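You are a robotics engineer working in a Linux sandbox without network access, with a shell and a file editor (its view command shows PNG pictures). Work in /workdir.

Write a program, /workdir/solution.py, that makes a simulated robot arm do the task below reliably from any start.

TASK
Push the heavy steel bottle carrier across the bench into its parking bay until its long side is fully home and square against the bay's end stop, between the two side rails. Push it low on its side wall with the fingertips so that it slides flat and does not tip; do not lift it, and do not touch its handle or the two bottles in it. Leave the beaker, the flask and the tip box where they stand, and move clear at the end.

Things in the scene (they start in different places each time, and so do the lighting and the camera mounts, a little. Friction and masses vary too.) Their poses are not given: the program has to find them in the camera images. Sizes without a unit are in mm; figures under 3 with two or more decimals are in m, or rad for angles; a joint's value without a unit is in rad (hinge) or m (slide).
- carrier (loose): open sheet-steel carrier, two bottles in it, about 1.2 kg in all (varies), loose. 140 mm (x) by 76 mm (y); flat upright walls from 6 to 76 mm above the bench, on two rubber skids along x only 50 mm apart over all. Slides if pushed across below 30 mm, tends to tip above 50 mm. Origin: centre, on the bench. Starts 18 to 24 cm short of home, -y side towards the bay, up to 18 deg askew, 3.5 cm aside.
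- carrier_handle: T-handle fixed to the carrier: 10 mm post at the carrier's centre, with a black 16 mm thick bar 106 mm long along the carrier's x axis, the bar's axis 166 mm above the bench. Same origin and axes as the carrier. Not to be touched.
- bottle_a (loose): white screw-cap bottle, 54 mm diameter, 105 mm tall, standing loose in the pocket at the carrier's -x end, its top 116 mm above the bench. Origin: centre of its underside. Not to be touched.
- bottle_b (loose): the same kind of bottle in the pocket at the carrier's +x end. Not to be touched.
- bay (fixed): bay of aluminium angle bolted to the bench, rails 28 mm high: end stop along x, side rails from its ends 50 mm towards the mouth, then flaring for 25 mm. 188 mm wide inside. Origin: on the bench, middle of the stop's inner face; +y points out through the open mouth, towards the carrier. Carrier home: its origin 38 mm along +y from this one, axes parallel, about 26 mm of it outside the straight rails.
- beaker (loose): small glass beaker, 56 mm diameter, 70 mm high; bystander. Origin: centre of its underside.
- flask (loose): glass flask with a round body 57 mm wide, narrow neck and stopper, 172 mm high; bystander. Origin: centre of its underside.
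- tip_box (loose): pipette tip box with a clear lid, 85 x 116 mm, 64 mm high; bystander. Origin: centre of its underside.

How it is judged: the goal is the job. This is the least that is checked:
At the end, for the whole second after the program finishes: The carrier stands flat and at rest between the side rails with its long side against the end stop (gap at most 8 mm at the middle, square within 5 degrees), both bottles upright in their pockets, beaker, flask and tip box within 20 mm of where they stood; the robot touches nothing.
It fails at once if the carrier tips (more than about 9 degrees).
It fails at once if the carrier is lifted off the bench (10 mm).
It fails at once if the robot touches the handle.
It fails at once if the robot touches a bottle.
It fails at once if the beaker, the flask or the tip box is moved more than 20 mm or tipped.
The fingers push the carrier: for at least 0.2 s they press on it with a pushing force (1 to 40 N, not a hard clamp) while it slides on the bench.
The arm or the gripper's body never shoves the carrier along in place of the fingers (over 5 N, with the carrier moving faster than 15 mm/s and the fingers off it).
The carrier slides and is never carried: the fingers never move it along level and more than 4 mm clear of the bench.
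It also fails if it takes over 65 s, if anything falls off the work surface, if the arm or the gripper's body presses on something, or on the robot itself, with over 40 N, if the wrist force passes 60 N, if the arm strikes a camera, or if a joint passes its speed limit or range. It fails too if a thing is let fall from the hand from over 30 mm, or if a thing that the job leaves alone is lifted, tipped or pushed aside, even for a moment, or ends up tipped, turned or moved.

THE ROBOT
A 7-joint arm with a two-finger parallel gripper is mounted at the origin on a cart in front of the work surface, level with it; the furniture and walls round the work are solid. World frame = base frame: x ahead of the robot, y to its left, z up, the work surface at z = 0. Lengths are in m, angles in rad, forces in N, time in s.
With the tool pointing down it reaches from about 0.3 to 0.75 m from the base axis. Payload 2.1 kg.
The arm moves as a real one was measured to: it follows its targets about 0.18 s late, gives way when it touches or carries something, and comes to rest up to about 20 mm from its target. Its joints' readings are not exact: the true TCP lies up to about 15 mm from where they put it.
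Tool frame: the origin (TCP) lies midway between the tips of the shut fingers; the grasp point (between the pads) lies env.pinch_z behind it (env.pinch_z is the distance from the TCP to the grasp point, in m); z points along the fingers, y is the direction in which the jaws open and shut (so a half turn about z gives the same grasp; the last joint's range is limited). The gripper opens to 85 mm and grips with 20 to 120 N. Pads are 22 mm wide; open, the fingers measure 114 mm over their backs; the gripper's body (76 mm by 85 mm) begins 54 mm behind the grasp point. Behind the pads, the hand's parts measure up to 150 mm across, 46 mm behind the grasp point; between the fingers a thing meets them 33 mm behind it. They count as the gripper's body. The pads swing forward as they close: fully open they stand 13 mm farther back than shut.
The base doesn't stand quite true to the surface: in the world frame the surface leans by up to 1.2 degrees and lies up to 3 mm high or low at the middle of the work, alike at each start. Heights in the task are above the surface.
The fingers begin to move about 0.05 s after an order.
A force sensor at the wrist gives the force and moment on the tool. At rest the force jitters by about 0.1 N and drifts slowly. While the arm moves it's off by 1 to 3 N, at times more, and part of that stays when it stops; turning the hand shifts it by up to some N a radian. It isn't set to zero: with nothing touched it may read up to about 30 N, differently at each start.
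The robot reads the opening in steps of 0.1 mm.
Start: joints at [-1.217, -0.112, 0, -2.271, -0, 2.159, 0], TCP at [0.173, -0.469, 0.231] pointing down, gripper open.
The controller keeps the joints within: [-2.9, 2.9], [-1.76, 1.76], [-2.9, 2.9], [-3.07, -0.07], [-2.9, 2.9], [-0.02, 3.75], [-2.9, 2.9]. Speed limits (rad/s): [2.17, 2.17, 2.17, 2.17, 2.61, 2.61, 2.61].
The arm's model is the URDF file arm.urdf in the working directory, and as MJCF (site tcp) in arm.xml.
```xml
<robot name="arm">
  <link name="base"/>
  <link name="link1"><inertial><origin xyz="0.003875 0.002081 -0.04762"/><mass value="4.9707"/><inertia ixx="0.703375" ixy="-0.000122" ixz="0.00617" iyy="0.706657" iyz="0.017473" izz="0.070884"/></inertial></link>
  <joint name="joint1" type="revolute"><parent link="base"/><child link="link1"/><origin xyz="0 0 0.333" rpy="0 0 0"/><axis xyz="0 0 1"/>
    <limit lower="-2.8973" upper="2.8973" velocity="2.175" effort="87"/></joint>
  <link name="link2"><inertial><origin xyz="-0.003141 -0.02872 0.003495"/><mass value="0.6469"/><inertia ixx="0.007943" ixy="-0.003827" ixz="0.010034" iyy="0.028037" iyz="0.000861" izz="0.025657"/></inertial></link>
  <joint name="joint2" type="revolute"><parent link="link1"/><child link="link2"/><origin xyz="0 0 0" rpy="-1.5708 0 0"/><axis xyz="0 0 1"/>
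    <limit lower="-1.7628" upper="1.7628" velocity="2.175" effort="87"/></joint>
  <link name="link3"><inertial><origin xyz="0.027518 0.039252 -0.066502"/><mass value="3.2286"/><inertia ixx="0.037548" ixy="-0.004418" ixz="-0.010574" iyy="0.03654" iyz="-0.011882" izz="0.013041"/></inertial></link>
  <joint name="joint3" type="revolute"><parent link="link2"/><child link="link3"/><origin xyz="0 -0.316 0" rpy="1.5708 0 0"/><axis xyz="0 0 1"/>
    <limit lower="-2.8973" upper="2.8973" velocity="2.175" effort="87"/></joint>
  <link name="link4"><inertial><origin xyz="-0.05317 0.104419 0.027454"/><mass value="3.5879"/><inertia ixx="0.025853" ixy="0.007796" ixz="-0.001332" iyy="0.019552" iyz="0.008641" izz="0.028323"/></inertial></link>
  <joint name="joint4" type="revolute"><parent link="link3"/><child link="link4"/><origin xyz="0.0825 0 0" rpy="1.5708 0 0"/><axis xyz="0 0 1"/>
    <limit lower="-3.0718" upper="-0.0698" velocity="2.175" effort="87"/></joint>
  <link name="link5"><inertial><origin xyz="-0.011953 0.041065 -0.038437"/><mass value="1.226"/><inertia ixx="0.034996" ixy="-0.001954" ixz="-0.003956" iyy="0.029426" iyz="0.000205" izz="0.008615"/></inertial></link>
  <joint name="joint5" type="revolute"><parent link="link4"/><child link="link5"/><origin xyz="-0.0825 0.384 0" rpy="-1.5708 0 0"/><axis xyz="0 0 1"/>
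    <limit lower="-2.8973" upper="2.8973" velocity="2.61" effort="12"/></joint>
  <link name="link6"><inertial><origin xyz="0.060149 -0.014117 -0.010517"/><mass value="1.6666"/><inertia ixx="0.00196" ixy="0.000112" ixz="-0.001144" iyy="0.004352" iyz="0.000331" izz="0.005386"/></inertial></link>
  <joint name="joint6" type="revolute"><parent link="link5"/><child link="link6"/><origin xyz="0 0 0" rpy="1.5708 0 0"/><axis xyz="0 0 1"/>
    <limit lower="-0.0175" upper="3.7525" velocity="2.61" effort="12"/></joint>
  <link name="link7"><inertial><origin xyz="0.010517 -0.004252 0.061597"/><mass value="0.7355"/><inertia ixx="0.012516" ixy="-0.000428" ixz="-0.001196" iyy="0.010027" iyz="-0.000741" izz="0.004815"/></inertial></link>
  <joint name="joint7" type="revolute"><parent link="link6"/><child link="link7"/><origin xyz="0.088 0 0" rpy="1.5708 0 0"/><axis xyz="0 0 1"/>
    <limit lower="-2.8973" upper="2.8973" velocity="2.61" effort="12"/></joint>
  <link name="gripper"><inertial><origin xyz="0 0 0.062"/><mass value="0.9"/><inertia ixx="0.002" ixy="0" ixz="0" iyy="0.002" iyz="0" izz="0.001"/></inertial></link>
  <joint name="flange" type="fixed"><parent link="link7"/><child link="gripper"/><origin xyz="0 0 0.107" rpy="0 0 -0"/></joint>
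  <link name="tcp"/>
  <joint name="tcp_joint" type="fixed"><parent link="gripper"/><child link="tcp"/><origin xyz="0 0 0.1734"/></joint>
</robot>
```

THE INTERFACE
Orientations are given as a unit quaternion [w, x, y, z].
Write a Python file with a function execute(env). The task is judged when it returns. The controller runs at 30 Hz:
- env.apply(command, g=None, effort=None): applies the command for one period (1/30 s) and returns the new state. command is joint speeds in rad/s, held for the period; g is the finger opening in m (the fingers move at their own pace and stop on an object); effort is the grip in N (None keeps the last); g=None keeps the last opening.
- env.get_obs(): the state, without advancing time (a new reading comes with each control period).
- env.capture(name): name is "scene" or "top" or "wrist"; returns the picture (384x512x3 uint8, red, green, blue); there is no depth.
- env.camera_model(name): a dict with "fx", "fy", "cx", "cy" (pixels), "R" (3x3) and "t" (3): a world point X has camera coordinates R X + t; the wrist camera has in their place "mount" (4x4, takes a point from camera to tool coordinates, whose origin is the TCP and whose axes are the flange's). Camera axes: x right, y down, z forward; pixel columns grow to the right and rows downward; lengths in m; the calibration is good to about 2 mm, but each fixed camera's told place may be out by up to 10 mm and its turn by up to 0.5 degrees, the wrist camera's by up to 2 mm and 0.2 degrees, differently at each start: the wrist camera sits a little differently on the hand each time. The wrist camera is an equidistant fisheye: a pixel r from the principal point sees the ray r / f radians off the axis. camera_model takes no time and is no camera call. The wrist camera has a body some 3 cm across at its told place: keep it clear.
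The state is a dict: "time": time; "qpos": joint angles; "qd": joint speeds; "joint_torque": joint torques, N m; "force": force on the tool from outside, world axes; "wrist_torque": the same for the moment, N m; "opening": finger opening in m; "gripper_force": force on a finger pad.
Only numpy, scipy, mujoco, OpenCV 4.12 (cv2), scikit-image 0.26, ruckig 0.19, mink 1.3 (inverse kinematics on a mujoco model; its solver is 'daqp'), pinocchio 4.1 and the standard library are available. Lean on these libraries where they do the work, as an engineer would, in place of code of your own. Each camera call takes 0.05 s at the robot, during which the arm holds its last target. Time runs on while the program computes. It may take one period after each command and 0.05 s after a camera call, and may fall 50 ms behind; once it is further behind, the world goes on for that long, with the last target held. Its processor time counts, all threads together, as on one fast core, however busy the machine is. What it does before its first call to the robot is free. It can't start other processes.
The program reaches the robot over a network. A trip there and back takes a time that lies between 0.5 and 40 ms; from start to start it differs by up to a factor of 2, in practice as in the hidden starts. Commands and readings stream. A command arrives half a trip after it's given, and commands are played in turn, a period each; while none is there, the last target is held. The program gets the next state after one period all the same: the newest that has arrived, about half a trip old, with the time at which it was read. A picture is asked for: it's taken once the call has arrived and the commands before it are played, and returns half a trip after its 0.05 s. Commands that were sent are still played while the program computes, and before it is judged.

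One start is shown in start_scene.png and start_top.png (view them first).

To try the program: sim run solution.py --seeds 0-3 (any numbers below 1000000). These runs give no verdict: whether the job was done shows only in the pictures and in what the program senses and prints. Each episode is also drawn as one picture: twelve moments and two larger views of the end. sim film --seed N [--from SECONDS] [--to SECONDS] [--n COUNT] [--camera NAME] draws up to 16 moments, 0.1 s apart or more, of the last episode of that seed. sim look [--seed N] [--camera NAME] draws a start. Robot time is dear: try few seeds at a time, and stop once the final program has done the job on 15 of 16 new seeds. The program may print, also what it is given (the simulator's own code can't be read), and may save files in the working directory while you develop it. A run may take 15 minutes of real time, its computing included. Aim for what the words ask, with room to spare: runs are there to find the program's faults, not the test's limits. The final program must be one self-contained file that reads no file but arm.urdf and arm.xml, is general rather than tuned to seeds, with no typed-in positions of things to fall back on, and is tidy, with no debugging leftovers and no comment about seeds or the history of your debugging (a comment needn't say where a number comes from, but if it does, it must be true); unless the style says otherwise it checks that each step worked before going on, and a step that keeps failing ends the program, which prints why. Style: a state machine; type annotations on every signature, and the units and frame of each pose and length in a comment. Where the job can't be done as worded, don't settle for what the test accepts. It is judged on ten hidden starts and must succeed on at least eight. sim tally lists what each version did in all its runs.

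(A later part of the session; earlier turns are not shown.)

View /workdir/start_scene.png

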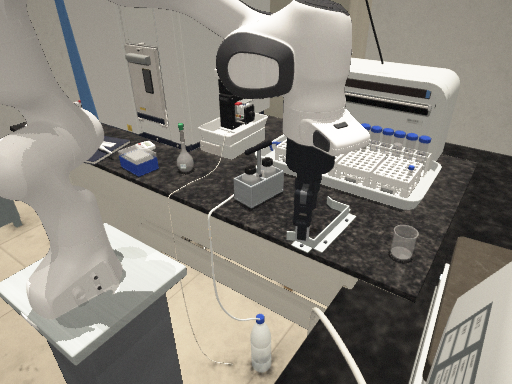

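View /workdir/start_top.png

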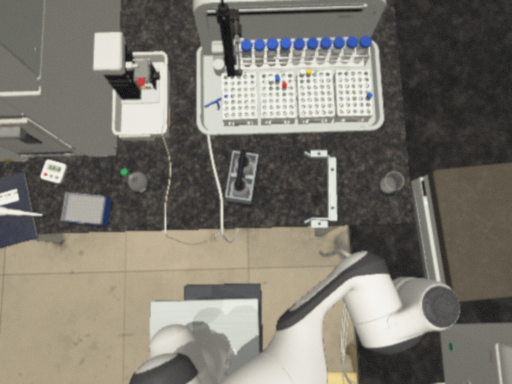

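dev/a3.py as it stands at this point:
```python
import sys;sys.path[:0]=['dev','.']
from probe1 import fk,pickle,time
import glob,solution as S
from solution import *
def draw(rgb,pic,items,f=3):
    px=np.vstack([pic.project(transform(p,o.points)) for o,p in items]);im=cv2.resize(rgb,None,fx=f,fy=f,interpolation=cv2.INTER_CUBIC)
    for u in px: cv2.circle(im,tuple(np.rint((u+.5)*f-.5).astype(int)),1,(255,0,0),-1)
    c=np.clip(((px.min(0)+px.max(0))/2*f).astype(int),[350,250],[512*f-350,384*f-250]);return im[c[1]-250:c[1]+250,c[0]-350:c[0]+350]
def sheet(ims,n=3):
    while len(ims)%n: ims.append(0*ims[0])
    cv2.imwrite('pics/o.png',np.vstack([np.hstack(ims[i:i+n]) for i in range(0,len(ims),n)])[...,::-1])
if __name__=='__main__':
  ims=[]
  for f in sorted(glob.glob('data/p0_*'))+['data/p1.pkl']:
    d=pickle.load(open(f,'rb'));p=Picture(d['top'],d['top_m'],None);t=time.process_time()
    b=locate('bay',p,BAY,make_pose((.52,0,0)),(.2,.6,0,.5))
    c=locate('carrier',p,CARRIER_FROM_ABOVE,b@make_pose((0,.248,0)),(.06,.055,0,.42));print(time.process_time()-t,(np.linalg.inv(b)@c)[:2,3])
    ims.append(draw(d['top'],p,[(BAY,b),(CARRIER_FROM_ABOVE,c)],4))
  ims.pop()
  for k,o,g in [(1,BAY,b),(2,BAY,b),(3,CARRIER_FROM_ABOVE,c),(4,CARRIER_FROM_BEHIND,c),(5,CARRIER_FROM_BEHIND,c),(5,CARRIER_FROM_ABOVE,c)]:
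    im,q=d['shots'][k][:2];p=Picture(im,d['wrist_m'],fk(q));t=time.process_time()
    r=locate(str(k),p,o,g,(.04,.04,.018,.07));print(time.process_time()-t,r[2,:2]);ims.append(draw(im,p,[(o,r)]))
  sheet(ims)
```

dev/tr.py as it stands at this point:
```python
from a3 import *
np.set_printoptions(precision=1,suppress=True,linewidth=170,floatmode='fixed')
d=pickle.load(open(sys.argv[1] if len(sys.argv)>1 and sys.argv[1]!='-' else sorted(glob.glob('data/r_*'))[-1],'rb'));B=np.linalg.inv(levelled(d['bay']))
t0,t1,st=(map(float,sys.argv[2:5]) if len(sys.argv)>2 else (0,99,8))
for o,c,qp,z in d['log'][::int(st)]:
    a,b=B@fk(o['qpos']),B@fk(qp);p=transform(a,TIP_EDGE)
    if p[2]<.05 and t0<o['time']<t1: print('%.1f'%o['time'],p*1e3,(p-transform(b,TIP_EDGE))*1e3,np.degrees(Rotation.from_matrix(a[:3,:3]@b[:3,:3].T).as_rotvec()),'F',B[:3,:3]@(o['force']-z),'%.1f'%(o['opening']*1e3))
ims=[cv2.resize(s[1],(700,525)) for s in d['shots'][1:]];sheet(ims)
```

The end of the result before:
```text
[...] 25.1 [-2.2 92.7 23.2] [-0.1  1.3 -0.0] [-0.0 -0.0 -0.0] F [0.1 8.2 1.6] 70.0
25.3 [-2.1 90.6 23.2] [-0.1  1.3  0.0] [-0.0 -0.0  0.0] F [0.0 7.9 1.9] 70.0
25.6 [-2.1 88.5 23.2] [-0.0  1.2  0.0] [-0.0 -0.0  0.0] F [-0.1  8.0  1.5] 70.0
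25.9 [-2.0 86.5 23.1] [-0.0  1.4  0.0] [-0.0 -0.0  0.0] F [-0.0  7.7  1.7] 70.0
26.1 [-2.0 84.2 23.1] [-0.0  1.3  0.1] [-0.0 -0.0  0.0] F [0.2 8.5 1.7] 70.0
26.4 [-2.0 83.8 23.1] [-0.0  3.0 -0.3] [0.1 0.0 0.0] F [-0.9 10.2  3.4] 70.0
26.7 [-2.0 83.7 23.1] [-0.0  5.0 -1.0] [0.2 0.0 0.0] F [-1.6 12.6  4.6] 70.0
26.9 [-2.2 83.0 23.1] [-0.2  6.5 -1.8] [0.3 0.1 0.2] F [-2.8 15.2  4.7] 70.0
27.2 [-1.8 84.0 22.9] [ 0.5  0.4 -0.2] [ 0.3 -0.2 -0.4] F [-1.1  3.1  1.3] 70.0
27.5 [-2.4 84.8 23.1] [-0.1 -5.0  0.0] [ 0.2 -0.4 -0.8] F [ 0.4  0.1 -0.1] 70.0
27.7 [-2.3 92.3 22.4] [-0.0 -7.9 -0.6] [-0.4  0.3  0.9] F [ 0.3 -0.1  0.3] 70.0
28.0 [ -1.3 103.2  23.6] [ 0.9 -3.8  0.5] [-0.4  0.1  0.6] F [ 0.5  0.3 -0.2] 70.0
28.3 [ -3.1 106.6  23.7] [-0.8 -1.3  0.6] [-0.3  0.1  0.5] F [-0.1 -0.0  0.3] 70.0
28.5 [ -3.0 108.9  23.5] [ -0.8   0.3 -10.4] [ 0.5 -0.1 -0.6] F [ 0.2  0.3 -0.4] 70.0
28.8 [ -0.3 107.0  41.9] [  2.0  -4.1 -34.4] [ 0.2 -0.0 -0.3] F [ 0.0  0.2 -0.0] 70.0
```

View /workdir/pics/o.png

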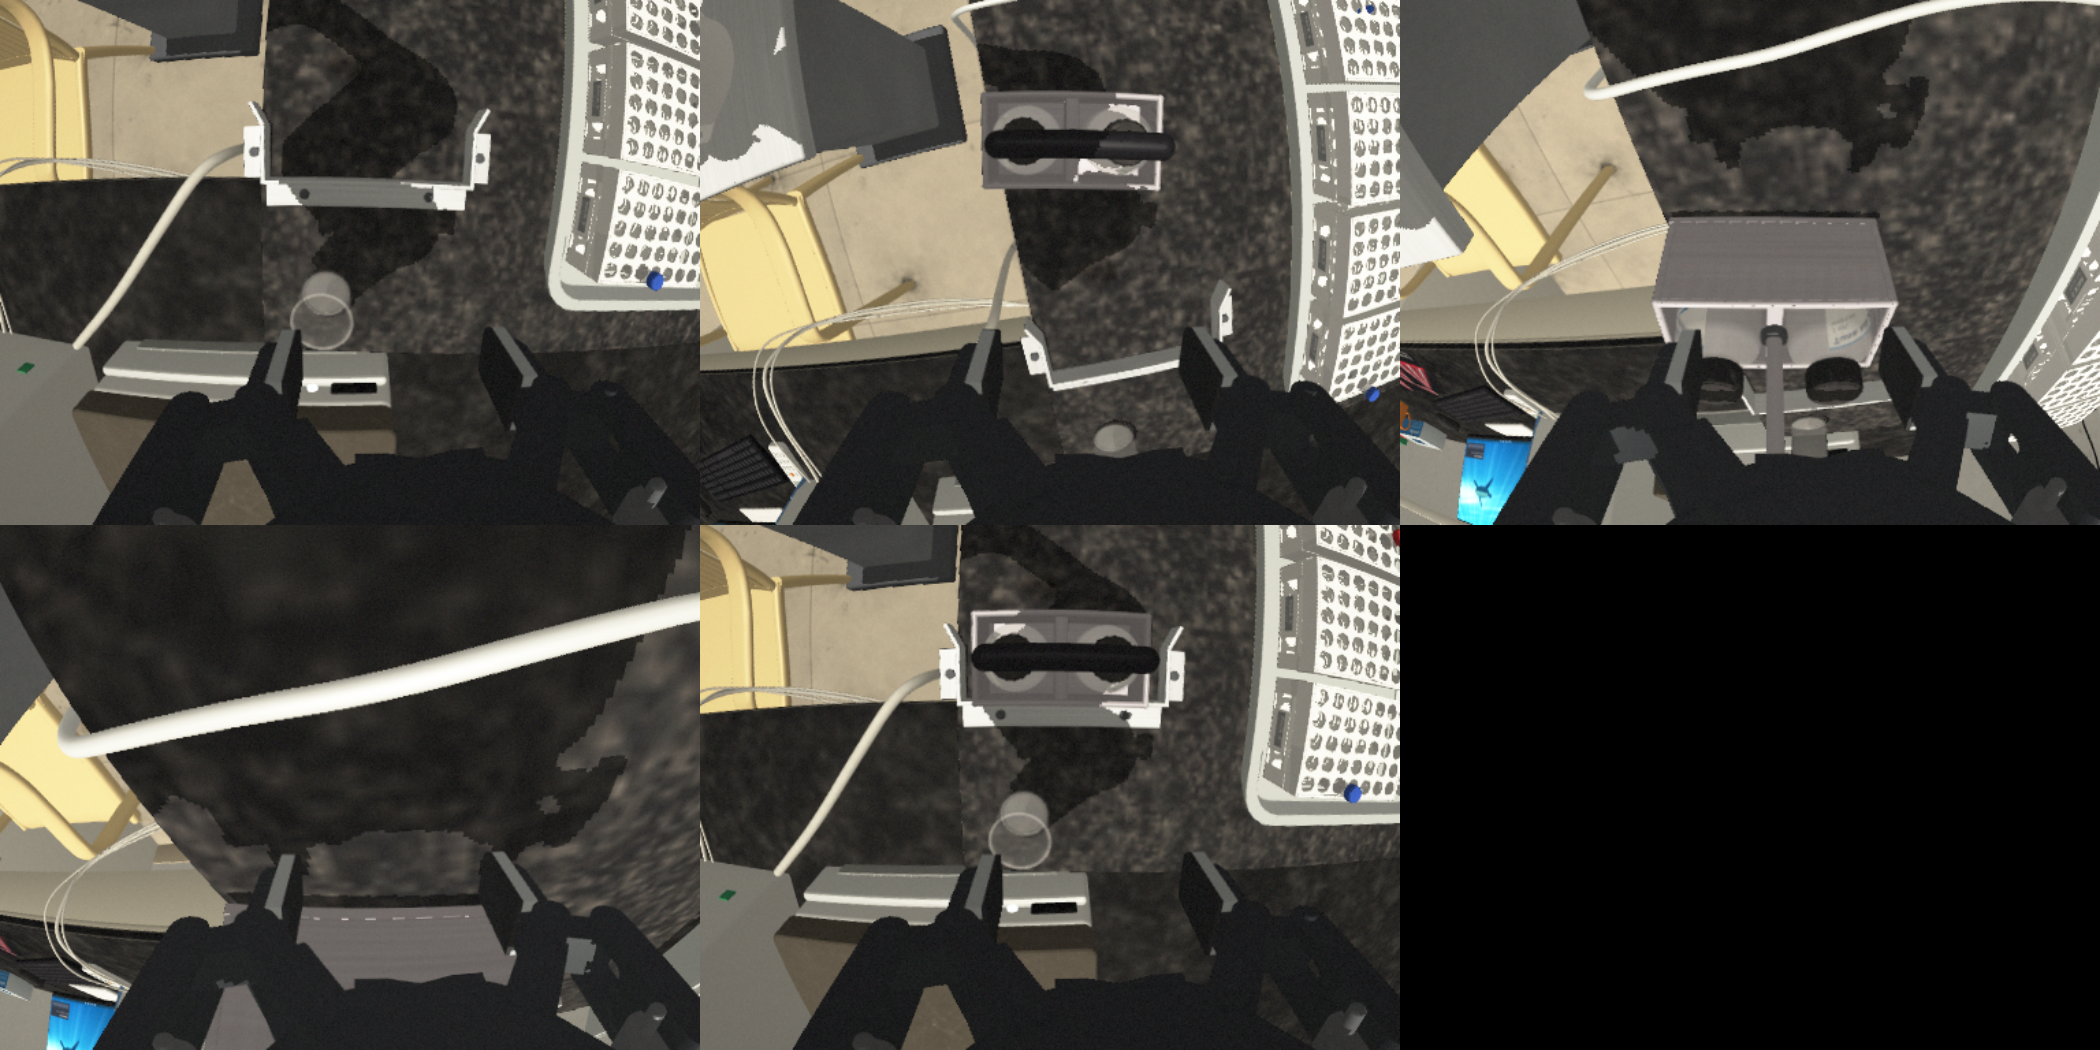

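```bash
cd /workdir; cat > dev/probe2.py <<'E'
import pickle, time
def execute(env):
    d={'top':env.capture('top'),'top_m':env.camera_model('top')};f='/workdir/data/t_%d.pkl'%(time.time()*1e6)
    pickle.dump(d,open(f,'wb'));print(f)
E
sim run dev/probe2.py --seeds 10-41 > data/sweep.txt; cat > dev/a5.py <<'E'
from a3 import *
import re,io,contextlib
txt=open('data/sweep.txt').read();ims=[]
for seed,f in re.findall(r'seed (\d+): ran.*?(/workdir/data/t_\d+.pkl)',txt,re.S):
    d=pickle.load(open(f,'rb'));p=Picture(d['top'],d['top_m'],None);o=io.StringIO()
    try:
      with contextlib.redirect_stdout(o):
        b=locate('bay',p,BAY,make_pose((.525,0,0)),(.225,.65,0,.55))
        c=locate('carrier',p,CARRIER_FROM_ABOVE,b@make_pose((0,.248,0)),(.06,.055,0,.42))
    except StepFailed as e: print(e)
    r=np.linalg.inv(b)@c;im=d['top'].astype(int);g=np.argwhere((im[...,1]-im[...,0]>50)&(im[...,1]-im[...,2]>20));g=g[(g[:,1]<250)&(g[:,0]<250)].mean(0)
    m=d['top_m'];C=-m['R'].T@m['t'];v=m['R'].T@[(g[1]-m['cx'])/m['fx'],(g[0]-m['cy'])/m['fy'],1];fl=C+v*(.165-C[2])/v[2]
    print(seed,re.findall(r'\d+%',o.getvalue()),'bay',b[:2,3].round(3),round(np.degrees(yaw_of(b))),'car',c[:2,3].round(3),round(np.degrees(yaw_of(c))),'rel',(r[:2,3]-[0,.038]).round(3),round(np.degrees(yaw_of(r))),'flask',fl[:2].round(3))
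    x=draw(d['top'],p,[(BAY,b),(CARRIER_FROM_ABOVE,c)],4)[60:440];x=cv2.resize(x,None,fx=.7,fy=.7,interpolation=cv2.INTER_AREA);cv2.putText(x,seed,(5,20),0,.7,(255,255,0),2);ims.append(x)
sheet(ims,4)
E
python dev/a5.py
```

View /workdir/pics/o.png

```text
10 ['97%', '81%'] bay [ 0.505 -0.445] -6 car [ 0.532 -0.222] 5 rel [0.004 0.187] 11 flask [0.549 0.203]
11 ['93%', '81%'] bay [ 0.454 -0.424] -8 car [ 0.47  -0.151] -20 rel [-0.023  0.234] -12 flask [0.511 0.239]
12 ['99%', '81%'] bay [ 0.469 -0.391] 4 car [ 0.432 -0.168] -12 rel [-0.02   0.187] -16 flask [0.524 0.224]
13 ['99%', '80%'] bay [ 0.511 -0.388] -4 car [ 0.503 -0.112] -21 rel [-0.028  0.237] -17 flask [0.528 0.209]
14 ['99%', '90%'] bay [ 0.501 -0.426] 7 car [ 0.484 -0.175] 14 rel [0.012 0.213] 8 flask [0.502 0.226]
15 ['96%', '85%'] bay [ 0.494 -0.39 ] -8 car [ 0.532 -0.167] -13 rel [0.008 0.188] -6 flask [0.552 0.213]
16 ['98%', '89%'] bay [ 0.482 -0.438] -3 car [ 0.502 -0.219] 10 rel [0.01  0.181] 12 flask [0.499 0.232]
17 ['94%', '80%'] bay [ 0.49  -0.447] -2 car [ 0.482 -0.207] 1 rel [-0.018  0.202] 4 flask [0.488 0.204]
18 ['92%', '77%'] bay [ 0.481 -0.394] -7 car [ 0.546 -0.151] -5 rel [0.035 0.211] 2 flask [0.531 0.202]
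19 ['96%', '86%'] bay [ 0.488 -0.373] -7 car [ 0.51  -0.114] -6 rel [-0.012  0.222] 1 flask [0.553 0.205]
20 ['94%', '71%'] bay [ 0.472 -0.439] 1 car [ 0.467 -0.215] 17 rel [-0.003  0.186] 16 flask [0.487 0.206]
21 ['99%', '95%'] bay [ 0.508 -0.408] -7 car [ 0.554 -0.133] -21 rel [0.012 0.24 ] -13 flask [0.519 0.224]
22 ['100%', '91%'] bay [ 0.474 -0.455] 2 car [ 0.461 -0.178] 14 rel [-0.002  0.239] 12 flask [0.548 0.207]
23 ['84%', '90%'] bay [ 0.493 -0.417] -7 car [ 0.539 -0.153] -16 rel [0.013 0.23 ] -9 flask [0.54  0.184]
24 ['99%', '73%'] bay [ 0.469 -0.418] 0 car [ 0.473 -0.167] -14 rel [0.006 0.213] -14 flask [0.487 0.236]
25 ['88%', '90%'] bay [ 0.459 -0.469] -2 car [ 0.435 -0.24 ] 8 rel [-0.03  0.19] 9 flask [0.503 0.206]
26 ['97%', '75%'] bay [ 0.471 -0.441] 3 car [ 0.48  -0.191] -8 rel [0.024 0.211] -12 flask [0.539 0.207]
27 ['97%', '90%'] bay [ 0.501 -0.444] -3 car [ 0.546 -0.18 ] -13 rel [0.033 0.228] -11 flask [0.519 0.22 ]
28 ['94%', '89%'] bay [ 0.502 -0.377] -8 car [ 0.505 -0.137] 8 rel [-0.028  0.2  ] 15 flask [0.482 0.21 ]
29 ['94%', '72%'] bay [ 0.46 -0.42] -4 car [ 0.45  -0.201] -8 rel [-0.024  0.18 ] -4 flask [0.544 0.237]
30 ['97%', '83%'] bay [ 0.462 -0.433] 2 car [ 0.475 -0.165] -12 rel [0.023 0.23 ] -14 flask [0.534 0.191]
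31 ['93%', '87%'] bay [ 0.515 -0.46 ] -1 car [ 0.532 -0.24 ] -12 rel [0.015 0.182] -11 flask [0.557 0.241]
32 ['99%', '83%'] bay [ 0.468 -0.401] -3 car [ 0.498 -0.125] 3 rel [0.017 0.238] 5 flask [0.502 0.24 ]
33 ['99%', '90%'] bay [ 0.481 -0.419] -4 car [ 0.507 -0.18 ] -3 rel [0.008 0.202] 2 flask [0.515 0.213]
34 ['98%', '94%'] bay [ 0.456 -0.4  ] 3 car [ 0.443 -0.135] 17 rel [-0.     0.228] 14 flask [0.544 0.187]
35 ['99%', '95%'] bay [ 0.476 -0.428] 8 car [ 0.42  -0.215] 22 rel [-0.026  0.18 ] 14 flask [0.492 0.227]
36 ['99%', '86%'] bay [ 0.464 -0.437] -1 car [ 0.485 -0.189] 11 rel [0.015 0.21 ] 13 flask [0.533 0.233]
37 ['97%', '87%'] bay [ 0.502 -0.406] 4 car [ 0.476 -0.163] -11 rel [-0.011  0.206] -15 flask [0.514 0.22 ]
38 ['99%', '91%'] bay [ 0.491 -0.439] 2 car [ 0.514 -0.218] 2 rel [0.032 0.182] 0 flask [0.55  0.226]
39 ['100%', '81%'] bay [ 0.488 -0.424] -4 car [ 0.51  -0.159] -12 rel [0.005 0.228] -9 flask [0.494 0.231]
40 ['92%', '84%'] bay [ 0.481 -0.414] -7 car [ 0.533 -0.148] -13 rel [0.017 0.233] -6 flask [0.484 0.185]
41 ['100%', '76%'] bay [ 0.498 -0.396] 6 car [ 0.501 -0.157] 9 rel [0.027 0.2  ] 3 flask [0.488 0.209]
```

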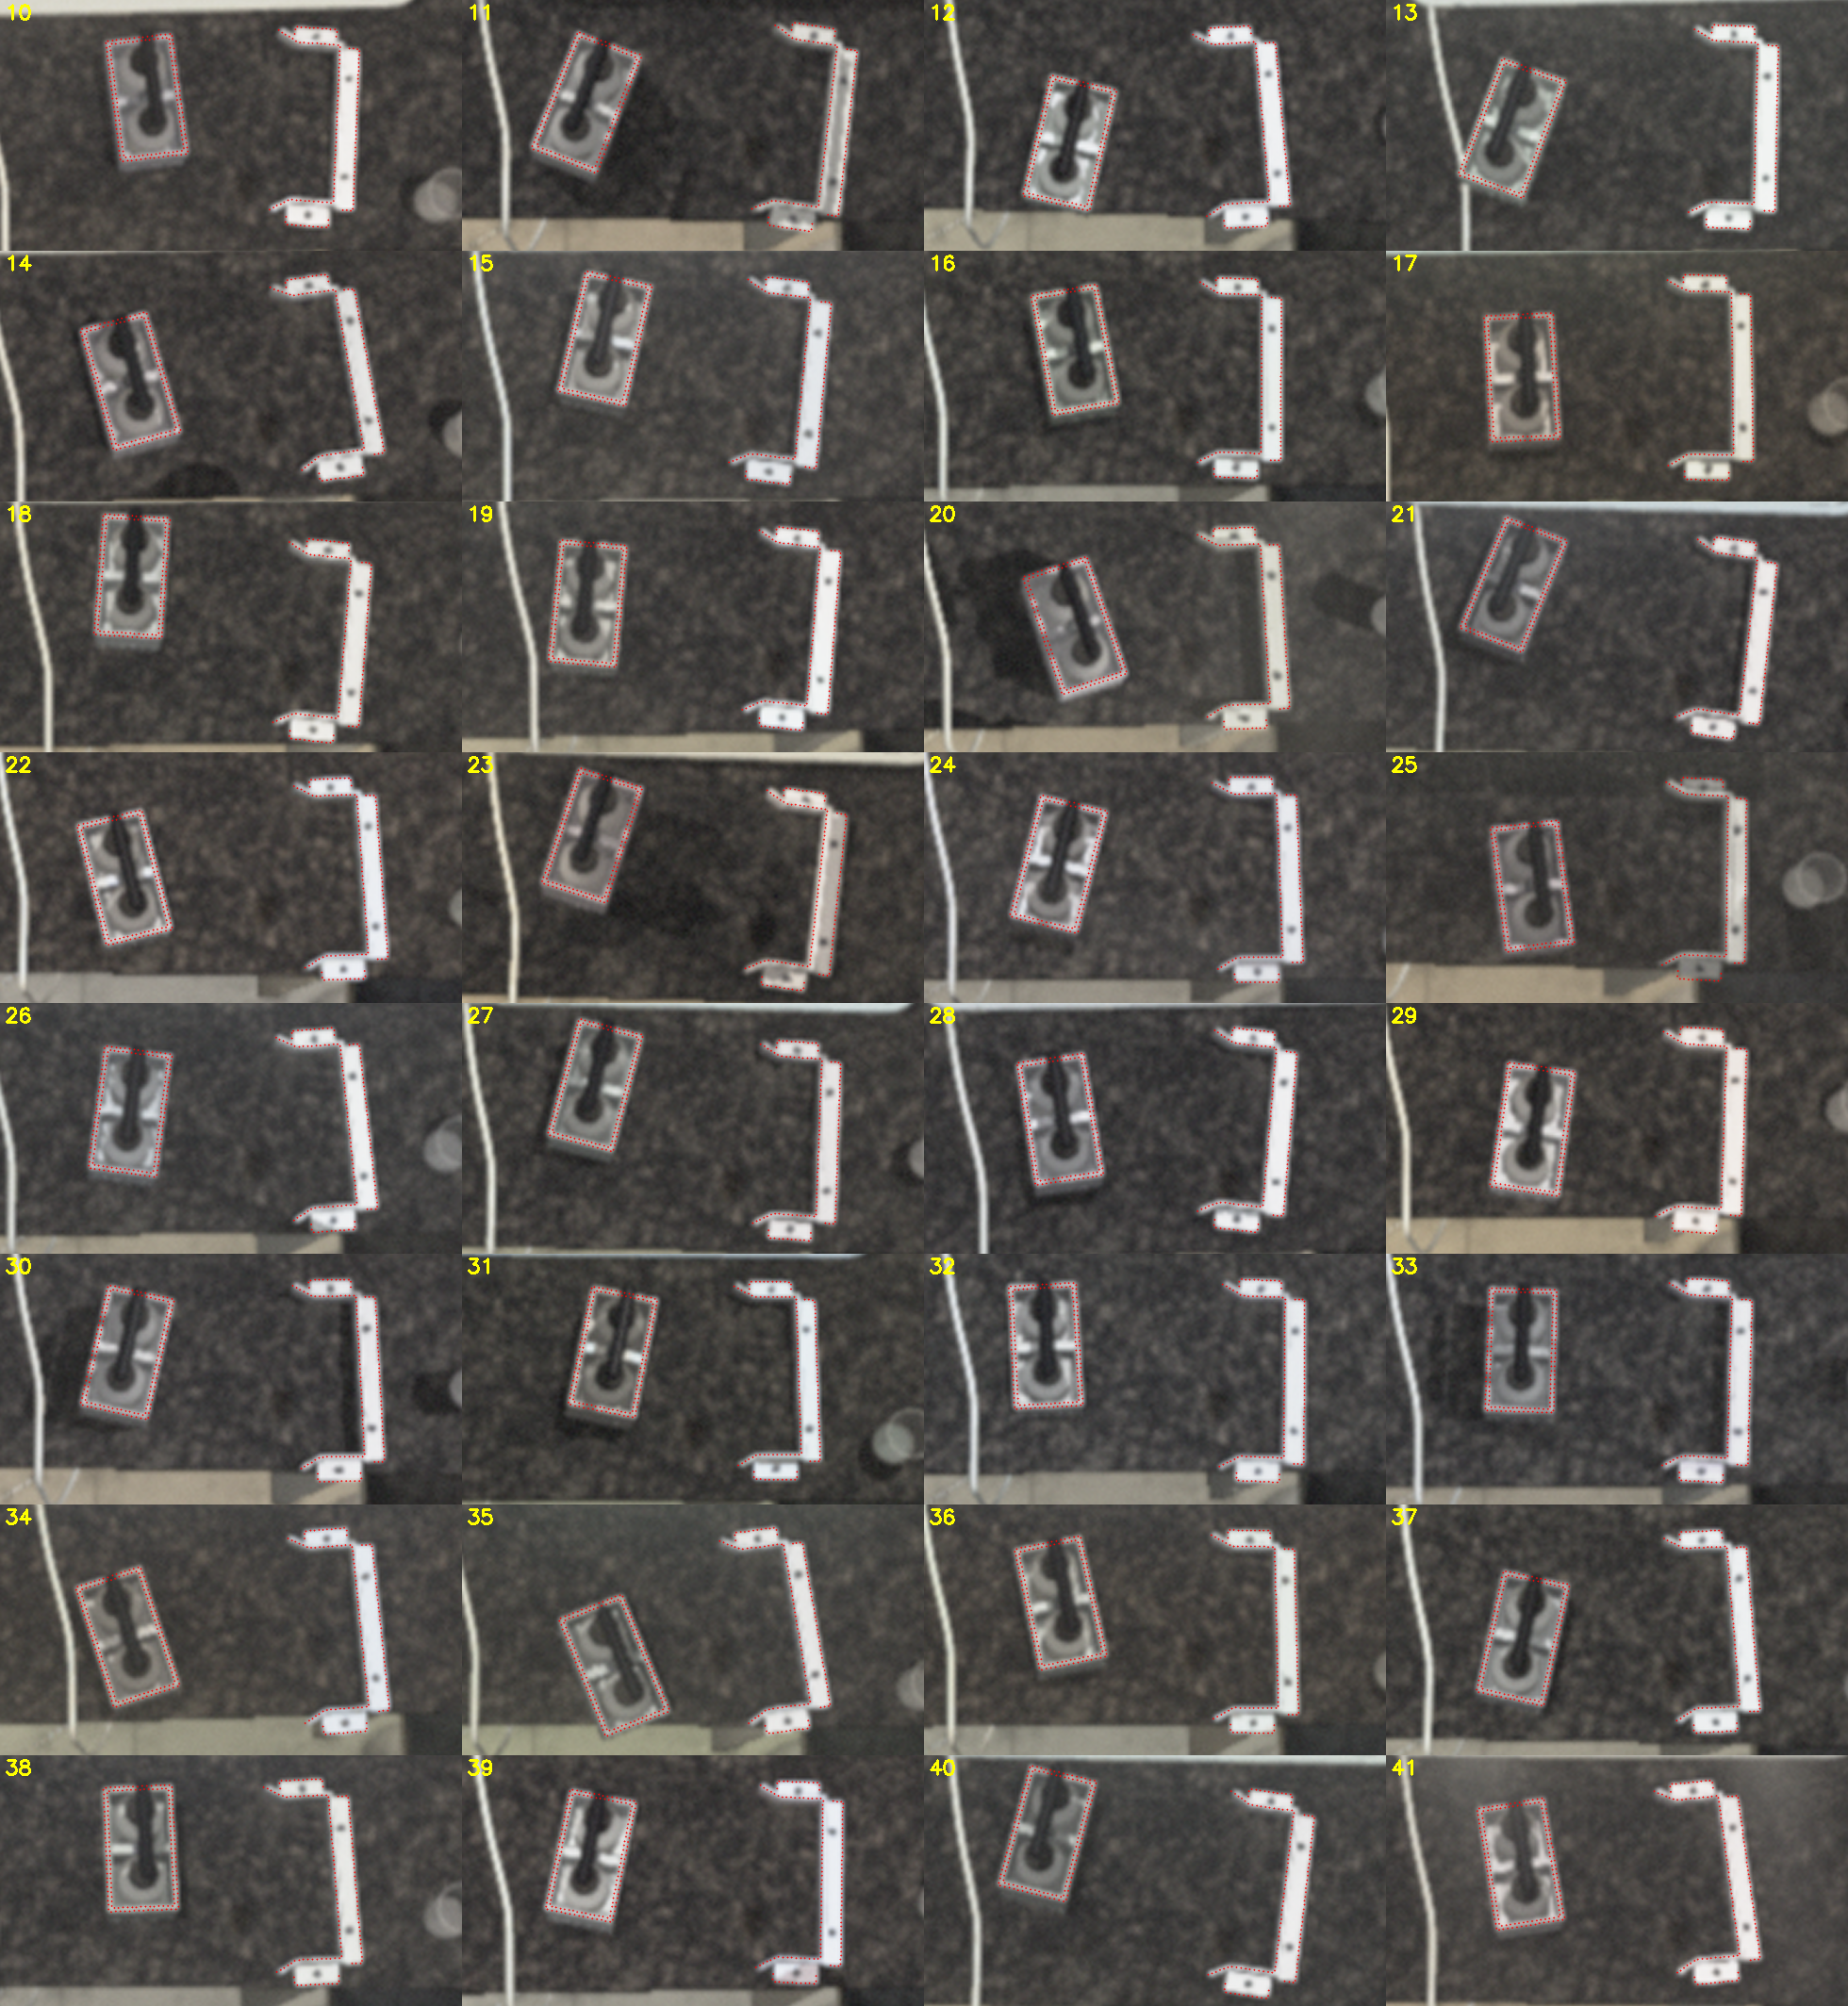

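```bash
cd /workdir; sim run dev/logged.py --seeds 13; python dev/tr.py - 9 19 8; cp pics/o.png pics/o13.png; cat solution.py dev/tail.py > dev/logged.py; sim run dev/logged.py --seeds 21,23,35
```

View /workdir/pics/o13.png

```text
seed 13: ran (34.85 s, 1.01 s of it while the program computed)
  peaks (forces smoothed over 0.04 s; joint_speed as a share of its limit): {'wrist_N': 19.13, 'joint_speed': 0.46}
  printed:
    [ 0.0 s] FIND
    bay: at [ 0.5111 -0.388   0.    ] m, yaw -4.1 deg, 99% of its outline seen
    carrier: at [ 0.5032 -0.112   0.    ] m, yaw -21.3 deg, 80% of its outline seen
    [ 0.1 s] MEASURE_BAY
    bay: at [ 0.5094 -0.4054  0.003 ] m, yaw -5.7 deg, 98% of its outline seen
    [ 2.7 s] MEASURE_CARRIER
    carrier: at [ 0.5045 -0.1255  0.0064] m, yaw -22.8 deg, 92% of its outline seen
    [ 4.9 s] APPROACH
    carrier: at [ 0.5036 -0.1194  0.0063] m, yaw -22.0 deg, 71% of its outline seen
    carrier: at [ 0.5036 -0.1195  0.0065] m, yaw -22.1 deg, 76% of its outline seen
    [11.0 s] PUSH
    TOUCH bench tip edge height 0.008627008746126102 [-1.02725354  0.52275535  3.71583995]
    end stop felt: 16.4 N, after sliding at 9.3 N
    [28.4 s] WITHDRAW
    [31.5 s] VERIFY
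    bay: at [ 0.5093 -0.4055  0.0025] m, yaw -5.8 deg, 95% of its outline seen
    carrier: at [ 0.5095 -0.3663  0.0017] m, yaw -6.3 deg, 73% of its outline seen
    gap 0.9 mm, skew -0.4 deg, -3.7 mm off centre
    The carrier is home.
    /workdir/data/r_1799223978607.pkl
seed 13 drawn, picture: /workdir/pics/film_42_13.png
1 run
10.1 [-17.2 339.7  48.1] [ 0.9  0.5 10.9] [ 0.0 -0.1 -0.1] F [-0.8  0.5  0.2] 70.0
10.3 [-18.8 338.2  31.8] [0.1 0.3 5.1] [ 0.0  0.0 -0.1] F [-0.9 -0.5 -0.2] 70.0
10.6 [-19.4 337.0  24.6] [-0.4 -0.8 -0.4] [ 0.0  0.0 -0.1] F [-0.1 -0.3 -0.0] 70.0
10.9 [-19.2 337.0  24.6] [-0.2 -0.7 -0.5] [ 0.0 -0.0 -0.0] F [ 0.1 -0.1 -0.1] 70.0
11.1 [-19.2 337.0  24.6] [-0.2 -0.7  0.4] [ 0.0 -0.0 -0.0] F [ 0.1 -0.0 -0.1] 70.0
11.4 [-19.2 337.0  24.6] [-0.2 -0.7  1.9] [-0.0 -0.0 -0.1] F [ 0.2  0.0 -0.1] 70.0
11.7 [-19.7 337.2  22.7] [-0.7 -0.5  1.6] [-0.0 -0.0 -0.1] F [-0.1 -0.0 -0.2] 70.0
11.9 [-19.5 337.4  20.7] [-0.5 -0.3  1.3] [-0.0  0.0 -0.2] F [ 0.1 -0.3 -0.2] 70.0
12.2 [-18.1 337.6  19.5] [ 0.9 -0.1  1.7] [-0.0 -0.0 -0.2] F [-0.0 -0.2  0.1] 70.0
12.5 [-18.0 337.7  17.3] [1.0 0.0 1.0] [-0.1  0.0 -0.2] F [-0.1  0.4  0.0] 70.0
12.7 [-17.9 337.6  16.0] [ 1.1 -0.1  1.4] [-0.1 -0.0 -0.1] F [-0.2  0.2  0.1] 70.0
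13.0 [-18.1 337.8  14.1] [0.9 0.0 1.1] [-0.0 -0.0 -0.1] F [-0.0  0.2  0.2] 70.0
13.3 [-18.2 337.8  13.0] [0.8 0.1 1.5] [-0.0 -0.0 -0.1] F [-0.6 -0.1  1.3] 70.0
13.5 [-18.2 337.8  12.8] [0.8 0.0 3.0] [-0.1 -0.1 -0.1] F [-0.9  0.2  2.6] 70.0
13.8 [-18.2 337.8  12.6] [ 0.0  0.0 -0.1] [-0.0 -0.0 -0.0] F [-1.5  0.5  5.1] 70.0
14.1 [-18.1 338.1  13.1] [ 0.3  0.3 -1.7] [ 0.0 -0.1 -0.1] F [ 0.1 -0.2  0.3] 70.0
14.4 [-17.0 339.5  16.7] [ 1.7  1.8 -4.1] [ 0.5 -0.1 -0.1] F [ 0.5  0.1 -0.3] 70.0
14.6 [-16.5 338.0  22.8] [ 2.5  0.3 -2.0] [ 0.1 -0.1 -0.1] F [ 0.3 -0.4 -0.3] 70.0
14.9 [-17.7 337.6  25.6] [ 1.3 -0.1  0.5] [ 0.1 -0.1  0.0] F [-0.3 -0.1 -0.2] 70.0
15.2 [-18.5 337.5  25.3] [ 0.5 -0.2  0.2] [0.1 0.0 0.0] F [-0.2  0.0  0.0] 70.0
15.4 [-18.6 337.5  25.2] [0.7 0.9 0.2] [0.1 0.0 0.0] F [-0.1  0.1 -0.1] 70.0
15.7 [-19.8 335.5  24.6] [ 0.6  2.5 -0.4] [-0.3  0.3  1.0] F [ 0.4 -0.1 -0.1] 70.0
16.0 [-20.5 331.2  24.9] [ 1.0  2.0 -0.2] [-0.4  0.2  1.1] F [-0.1  0.5 -0.0] 70.0
16.2 [-21.5 326.6  25.4] [1.2 1.3 0.4] [-0.2  0.1  0.6] F [-0.2 -0.3 -0.2] 70.0
16.5 [-23.3 324.6  24.6] [ 0.5  3.1 -0.4] [-0.1  0.1  0.4] F [-0.3  0.8  0.1] 70.0
16.8 [-24.1 319.8  25.0] [1.1 2.1 0.4] [ 0.0 -0.0 -0.9] F [0.3 1.8 1.1] 70.0
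17.0 [-24.0 320.6  25.2] [2.8 6.6 0.8] [ 0.2 -0.4 -1.1] F [0.8 4.0 1.0] 70.0
17.3 [-23.9 321.3  25.4] [ 4.3 11.1  0.8] [ 0.5 -0.7 -1.0] F [2.0 8.6 2.2] 70.0
17.6 [-27.9 315.0  25.0] [1.6 8.6 0.1] [ 0.3 -0.3 -1.0] F [0.3 9.1 2.9] 70.0
17.8 [-29.4 310.7  25.0] [ 1.5  9.4 -0.3] [ 0.4 -0.2 -1.1] F [-1.0  9.7  2.5] 70.0
18.1 [-31.0 303.3  24.9] [ 1.6  9.4 -0.6] [ 0.2 -0.1 -1.6] F [-0.1 10.1  2.2] 70.0
18.4 [-33.2 292.3  24.8] [ 0.8  6.2 -0.7] [ 0.2 -0.1 -1.5] F [-0.2  8.9  1.2] 70.0
18.6 [-35.0 284.4  24.6] [-0.1  6.3 -0.4] [ 0.1  0.0 -1.4] F [-0.7  7.9  2.2] 70.0
18.9 [-36.2 276.2  24.5] [-1.0  6.2 -0.3] [ 0.1  0.0 -1.2] F [-1.9  7.9  1.8] 70.0
seed 21: ran (43.2 s, 1.19 s of it while the program computed)
  peaks (forces smoothed over 0.04 s; joint_speed as a share of its limit): {'wrist_N': 20.86, 'joint_speed': 0.43}
  printed:
    [ 0.0 s] FIND
    bay: at [ 0.5077 -0.4078  0.    ] m, yaw -7.1 deg, 99% of its outline seen
    carrier: at [ 0.5538 -0.133   0.    ] m, yaw -20.5 deg, 95% of its outline seen
    [ 0.1 s] MEASURE_BAY
    bay: at [ 0.5039 -0.4277  0.0023] m, yaw -8.5 deg, 99% of its outline seen
    [ 2.7 s] MEASURE_CARRIER
    carrier: at [ 0.5523 -0.1503  0.0048] m, yaw -22.0 deg, 92% of its outline seen
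    [ 4.8 s] APPROACH
    carrier: at [ 0.5517 -0.1444  0.0059] m, yaw -21.2 deg, 71% of its outline seen
    carrier: at [ 0.5514 -0.1447  0.006 ] m, yaw -21.3 deg, 79% of its outline seen
    APPROACH failed: the fingers rest on something
    [12.9 s] WITHDRAW
    [16.0 s] MEASURE_CARRIER
    carrier: at [ 0.5523 -0.1501  0.0058] m, yaw -22.0 deg, 96% of its outline seen
    [17.8 s] APPROACH
    carrier: at [ 0.5517 -0.1445  0.0059] m, yaw -21.2 deg, 70% of its outline seen
    carrier: at [ 0.5516 -0.1448  0.0059] m, yaw -21.1 deg, 79% of its outline seen
    APPROACH failed: the arm did not settle at its target
    [25.9 s] WITHDRAW
    [29.0 s] MEASURE_CARRIER
    carrier: at [ 0.5519 -0.1498  0.006 ] m, yaw -22.2 deg, 96% of its outline seen
    [30.7 s] APPROACH
    carrier: at [ 0.5518 -0.1447  0.0058] m, yaw -21.1 deg, 71% of its outline seen
    carrier: at [ 0.5516 -0.1449  0.006 ] m, yaw -21.2 deg, 78% of its outline seen
    APPROACH failed: the arm did not settle at its target
    [38.8 s] WITHDRAW
    Giving up before MEASURE_CARRIER: 3 steps have failed.
    /workdir/data/r_1799224038647.pkl
seed 23: ran (30.04 s, 0.98 s of it while the program computed)
  peaks (forces smoothed over 0.04 s; joint_speed as a share of its limit): {'wrist_N': 16.72, 'joint_speed': 0.46}
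  printed:
    [ 0.0 s] FIND
    bay: at [ 0.493 -0.417  0.   ] m, yaw -7.1 deg, 84% of its outline seen
    carrier: at [ 0.539  -0.1525  0.    ] m, yaw -16.1 deg, 90% of its outline seen
    [ 0.1 s] MEASURE_BAY
    bay: at [ 0.4996 -0.4256  0.0064] m, yaw -8.4 deg, 90% of its outline seen
    [ 2.6 s] MEASURE_CARRIER
    carrier: at [ 0.5463 -0.1556  0.0064] m, yaw -17.9 deg, 92% of its outline seen
    [ 4.8 s] APPROACH
    carrier: at [ 0.5455 -0.1482  0.0078] m, yaw -17.6 deg, 72% of its outline seen
    carrier: at [ 0.5452 -0.1495  0.0077] m, yaw -17.5 deg, 76% of its outline seen
    [10.8 s] PUSH
    end stop felt: 15.5 N, after sliding at 8.4 N
    [23.6 s] WITHDRAW
    [26.8 s] VERIFY
    bay: at [ 0.4995 -0.4259  0.0037] m, yaw -8.3 deg, 93% of its outline seen
    carrier: at [ 0.5019 -0.3861  0.003 ] m, yaw -9.1 deg, 80% of its outline seen
    gap 1.8 mm, skew -0.7 deg, -3.4 mm off centre
    The carrier is home.
    /workdir/data/r_1799224024091.pkl
seed 35: ran (27.95 s, 0.96 s of it while the program computed)
  peaks (forces smoothed over 0.04 s; joint_speed as a share of its limit): {'wrist_N': 18.31, 'joint_speed': 0.61}
  printed:
    [ 0.0 s] FIND
    bay: at [ 0.4759 -0.4279 -0.    ] m, yaw 7.8 deg, 99% of its outline seen
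    carrier: at [ 0.4201 -0.2155 -0.    ] m, yaw 21.8 deg, 95% of its outline seen
    [ 0.1 s] MEASURE_BAY
    bay: at [ 4.807e-01 -4.429e-01  4.000e-04] m, yaw 6.3 deg, 91% of its outline seen
    [ 2.6 s] MEASURE_CARRIER
    carrier: at [ 0.428  -0.2257  0.0017] m, yaw 20.3 deg, 86% of its outline seen
    [ 4.5 s] APPROACH
    carrier: at [ 0.4269 -0.2176  0.0054] m, yaw 19.7 deg, 52% of its outline seen
    carrier: at [ 0.4284 -0.2189  0.0047] m, yaw 20.4 deg, 63% of its outline seen
    [10.6 s] PUSH
    end stop felt: 16.3 N, after sliding at 9.0 N
    [21.6 s] WITHDRAW
    [24.7 s] VERIFY
    bay: at [ 0.4807 -0.4429 -0.0005] m, yaw 6.3 deg, 91% of its outline seen
    carrier: at [ 0.4732 -0.4046 -0.0008] m, yaw 6.2 deg, 86% of its outline seen
    gap 0.9 mm, skew -0.0 deg, -3.3 mm off centre
    The carrier is home.
    /workdir/data/r_1799224021221.pkl
seed 21 drawn, picture: /workdir/pics/film_45_21.png
seed 23 drawn, picture: /workdir/pics/film_45_23.png
seed 35 drawn, picture: /workdir/pics/film_45_35.png
3 run
```

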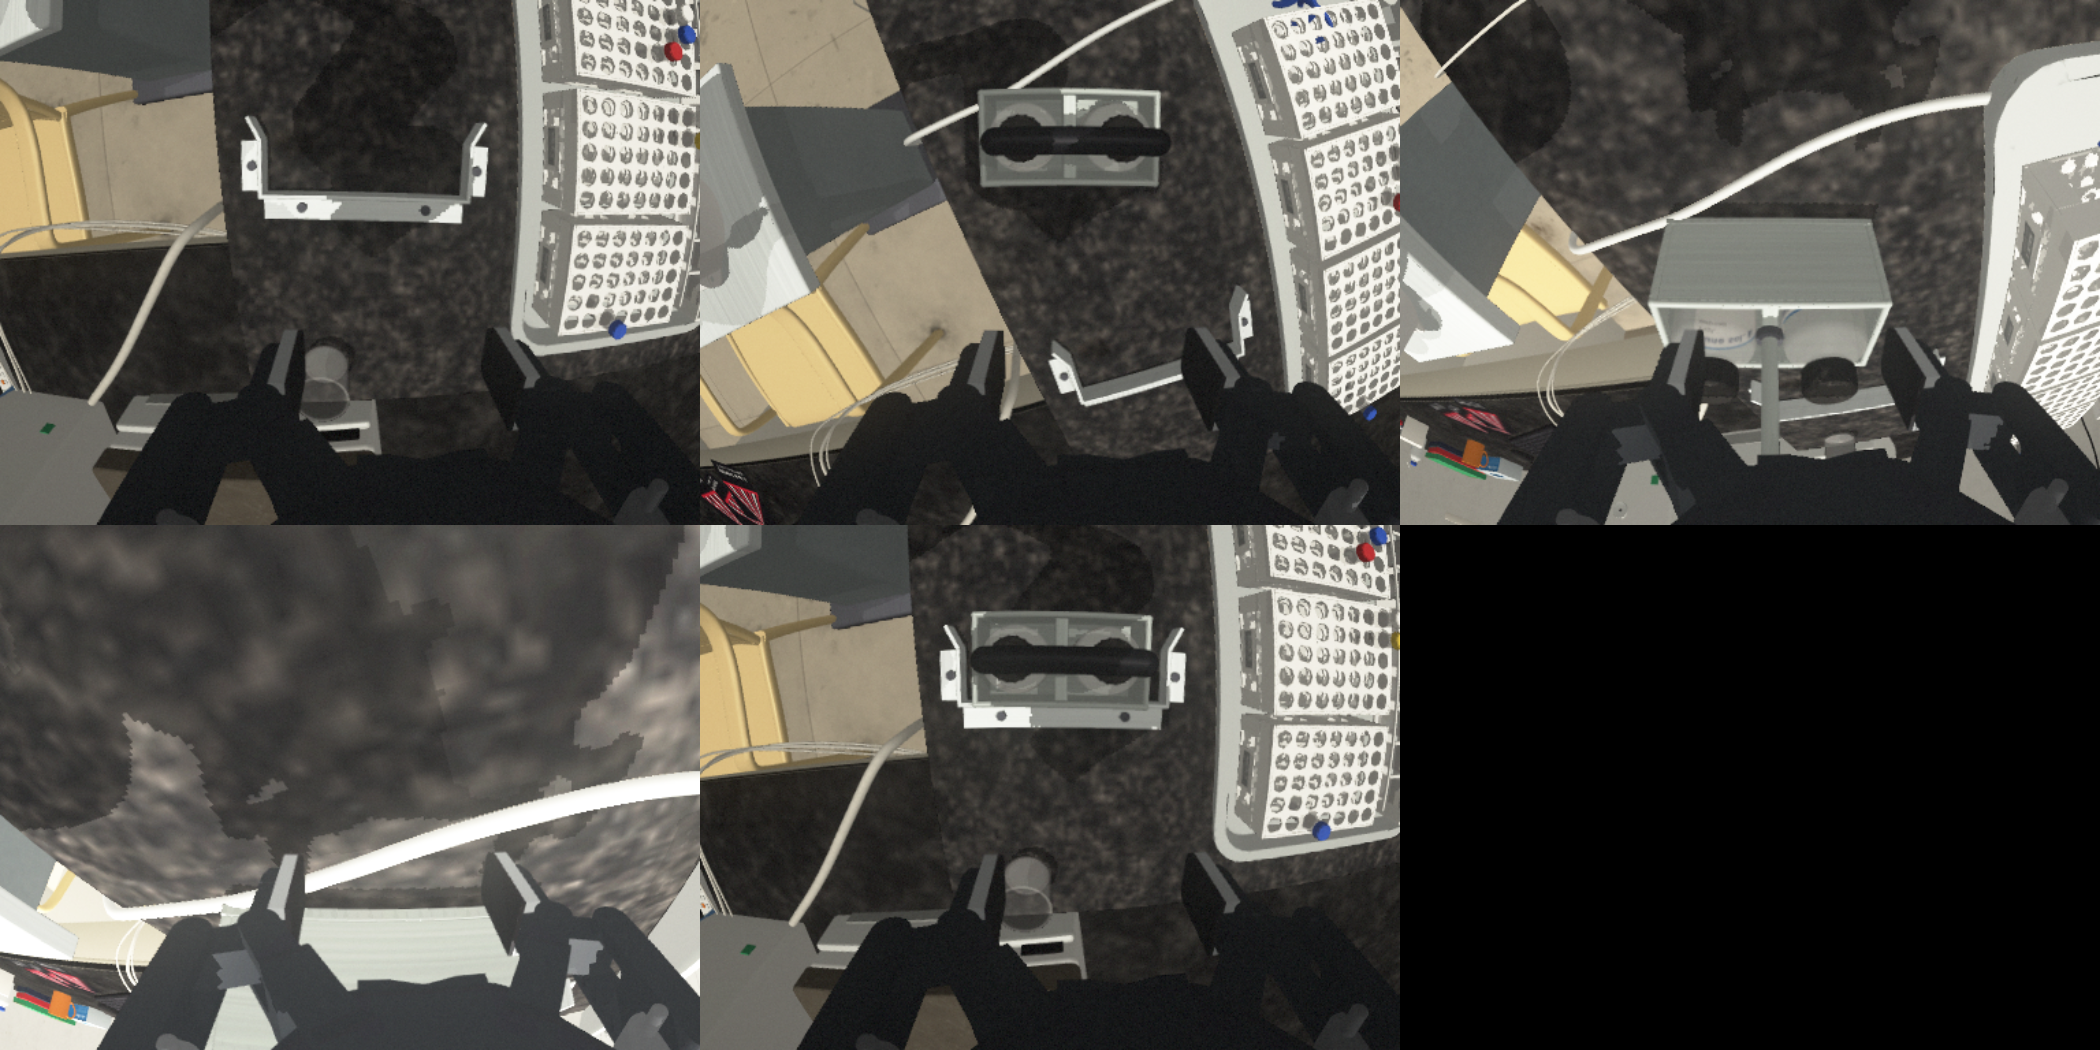

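```bash
cd /workdir; python dev/tr.py data/r_1799224038647.pkl 9 14 5; cat > dev/c.py <<'E'
from a3 import *
np.set_printoptions(precision=3,suppress=True,linewidth=170)
d=pickle.load(open('data/r_1799224038647.pkl','rb'));L=d['log'];t=np.array([l[0]['time'] for l in L])
F=np.array([l[0]['force'] for l in L]);M=np.array([l[0]['wrist_torque'] for l in L])
for a,b in [((8,9.5),(12.3,12.8)),((21,22.5),(25.3,25.8))]:
    ma,mb=(t>a[0])&(t<a[1]),(t>b[0])&(t<b[1]);f=F[mb].mean(0)-F[ma].mean(0);m=M[mb].mean(0)-M[ma].mean(0);T=fk(L[np.where(mb)[0][0]][0]['qpos']);R=T[:3,:3]
    print('tcp',T[:3,3],'f',f,'tool f',R.T@f,'m',R.T@m,'r_perp tool',R.T@np.cross(f,m)/(f@f),L[np.where(mb)[0][0]][0]['qpos'])
d2=pickle.load(open('data/r_1799224024091.pkl','rb'));L=d2['log'];t=np.array([l[0]['time'] for l in L])
F=np.array([l[0]['force'] for l in L]);M=np.array([l[0]['wrist_torque'] for l in L])
ma,mb=(t>10.5)&(t<11),(t>13)&(t<14);f=F[mb].mean(0)-F[ma].mean(0);m=M[mb].mean(0)-M[ma].mean(0);R=fk(L[np.where(mb)[0][0]][0]['qpos'])[:3,:3];print(R.T@f,R.T@m)
E
python dev/c.py; sim film --seed 21 --from 11.5 --to 12.8 --n 2 --camera scene;  sim film --seed 21 --from 11.5 --to 12.8 --n 2 --camera top
```

```text
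10.0 [ 18.9 343.5  46.7] [ 0.8  0.5 10.8] [ 0.0 -0.1 -0.1] F [ 0.4 -0.7 -0.7] 70.0
10.1 [ 17.9 342.6  35.9] [0.3 0.6 7.4] [-0.0 -0.0 -0.1] F [ 0.2 -0.7  0.1] 70.0
10.3 [ 16.9 341.4  30.0] [-0.4 -0.2  5.0] [-0.2 -0.1 -0.2] F [-2.2 -0.2  3.0] 70.0
10.5 [ 16.6 340.9  29.8] [-0.7 -0.6  5.1] [-0.2 -0.0 -0.3] F [-3.0  0.1  4.6] 70.0
10.6 [ 16.7 340.7  29.6] [-0.6 -0.8  4.9] [-0.2 -0.1 -0.2] F [-3.7  0.2  6.2] 70.0
10.8 [ 16.7 340.7  29.4] [-0.6 -0.8  4.8] [-0.2 -0.1 -0.2] F [-3.9  0.2  7.3] 70.0
11.0 [ 16.7 340.7  29.3] [-0.6 -0.8  4.7] [-0.2 -0.1 -0.2] F [-4.5  0.2  8.0] 70.0
11.1 [ 16.7 340.7  29.2] [-0.6 -0.8  4.6] [-0.2 -0.1 -0.2] F [-4.8  0.1  9.1] 70.0
11.3 [ 16.8 340.7  29.2] [-0.5 -0.7  4.5] [-0.2 -0.1 -0.2] F [-5.3  0.1  9.9] 70.0
11.5 [ 16.8 340.7  29.1] [-0.5 -0.7  4.4] [-0.2 -0.1 -0.2] F [-5.8  0.0 10.9] 70.0
11.6 [ 16.8 340.7  29.0] [-0.5 -0.7  4.4] [-0.2 -0.1 -0.2] F [-6.2  0.2 11.8] 70.0
11.8 [ 16.8 340.7  29.0] [-0.5 -0.7  4.3] [-0.2 -0.1 -0.2] F [-6.2  0.2 12.6] 70.0
12.0 [ 16.8 340.8  28.9] [-0.5 -0.7  4.2] [-0.2 -0.1 -0.2] F [-7.0  0.3 13.5] 70.0
12.1 [ 16.9 340.8  28.8] [-0.5 -0.7  4.2] [-0.2 -0.1 -0.2] F [-7.4  0.2 14.5] 70.0
12.3 [ 16.9 340.8  28.8] [-0.4 -0.7  4.1] [-0.2 -0.1 -0.2] F [-7.6  0.0 15.4] 70.0
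12.5 [ 16.9 340.8  28.7] [-0.4 -0.7  4.1] [-0.2 -0.1 -0.2] F [-7.9 -0.1 16.2] 70.0
12.6 [ 16.9 340.8  28.7] [-0.4 -0.7  4.0] [-0.2 -0.1 -0.2] F [-8.4  0.2 16.8] 70.0
12.8 [ 16.9 340.8  28.6] [-0.4 -0.7  4.0] [-0.2 -0.1 -0.1] F [-8.5 -0.1 17.7] 70.0
13.0 [ 16.9 340.8  28.6] [-0.0 -0.0 -0.0] [0.0 0.0 0.0] F [-8.9 -0.1 18.4] 70.0
13.1 [ 17.9 340.0  29.7] [ 0.9 -1.5  1.2] [-0.0 -0.1 -0.1] F [-0.5  0.3  0.4] 70.0
13.3 [ 20.0 339.6  31.7] [ 2.3 -4.9  3.1] [ 0.2 -0.4 -0.7] F [-0.0 -0.2 -0.3] 70.0
13.5 [ 19.2 342.5  32.3] [ 0.2 -7.4  3.7] [ 0.7 -0.4 -1.9] F [-0.1 -0.6 -0.1] 70.0
13.6 [ 18.4 347.9  31.3] [-2.0 -8.5  2.7] [ 0.5 -0.2 -1.5] F [-1.4 -1.7  2.2] 70.0
13.8 [ 20.1 356.2  31.9] [-1.6 -5.6  3.3] [ 0.3 -0.2 -0.9] F [-0.2  0.2  1.4] 70.0
14.0 [ 23.2 361.8  32.0] [ 1.0 -2.9  3.4] [ 0.1 -0.4 -0.7] F [-0.3 -0.6  3.4] 70.0
tcp [ 0.573 -0.088  0.019] f [-8.101  1.131 16.517] tool f [  9.49    7.903 -13.682] m [-0.976  1.963  0.482] r_perp tool [0.09  0.026 0.078] [ 0.014  0.589 -0.002 -1.898 -0.574  2.205  2.369]
tcp [ 0.574 -0.088  0.019] f [-7.847  1.356 16.953] tool f [  9.405   7.748 -14.224] m [-0.891  1.965  0.476] r_perp tool [0.09  0.023 0.072] [ 0.013  0.589 -0.001 -1.899 -0.576  2.207  2.368]
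[-6.658 -0.167 -5.778] [-0.153 -1.668 -0.025]
picture: /workdir/pics/part_0_21.png
picture: /workdir/pics/part_1_21.png
```

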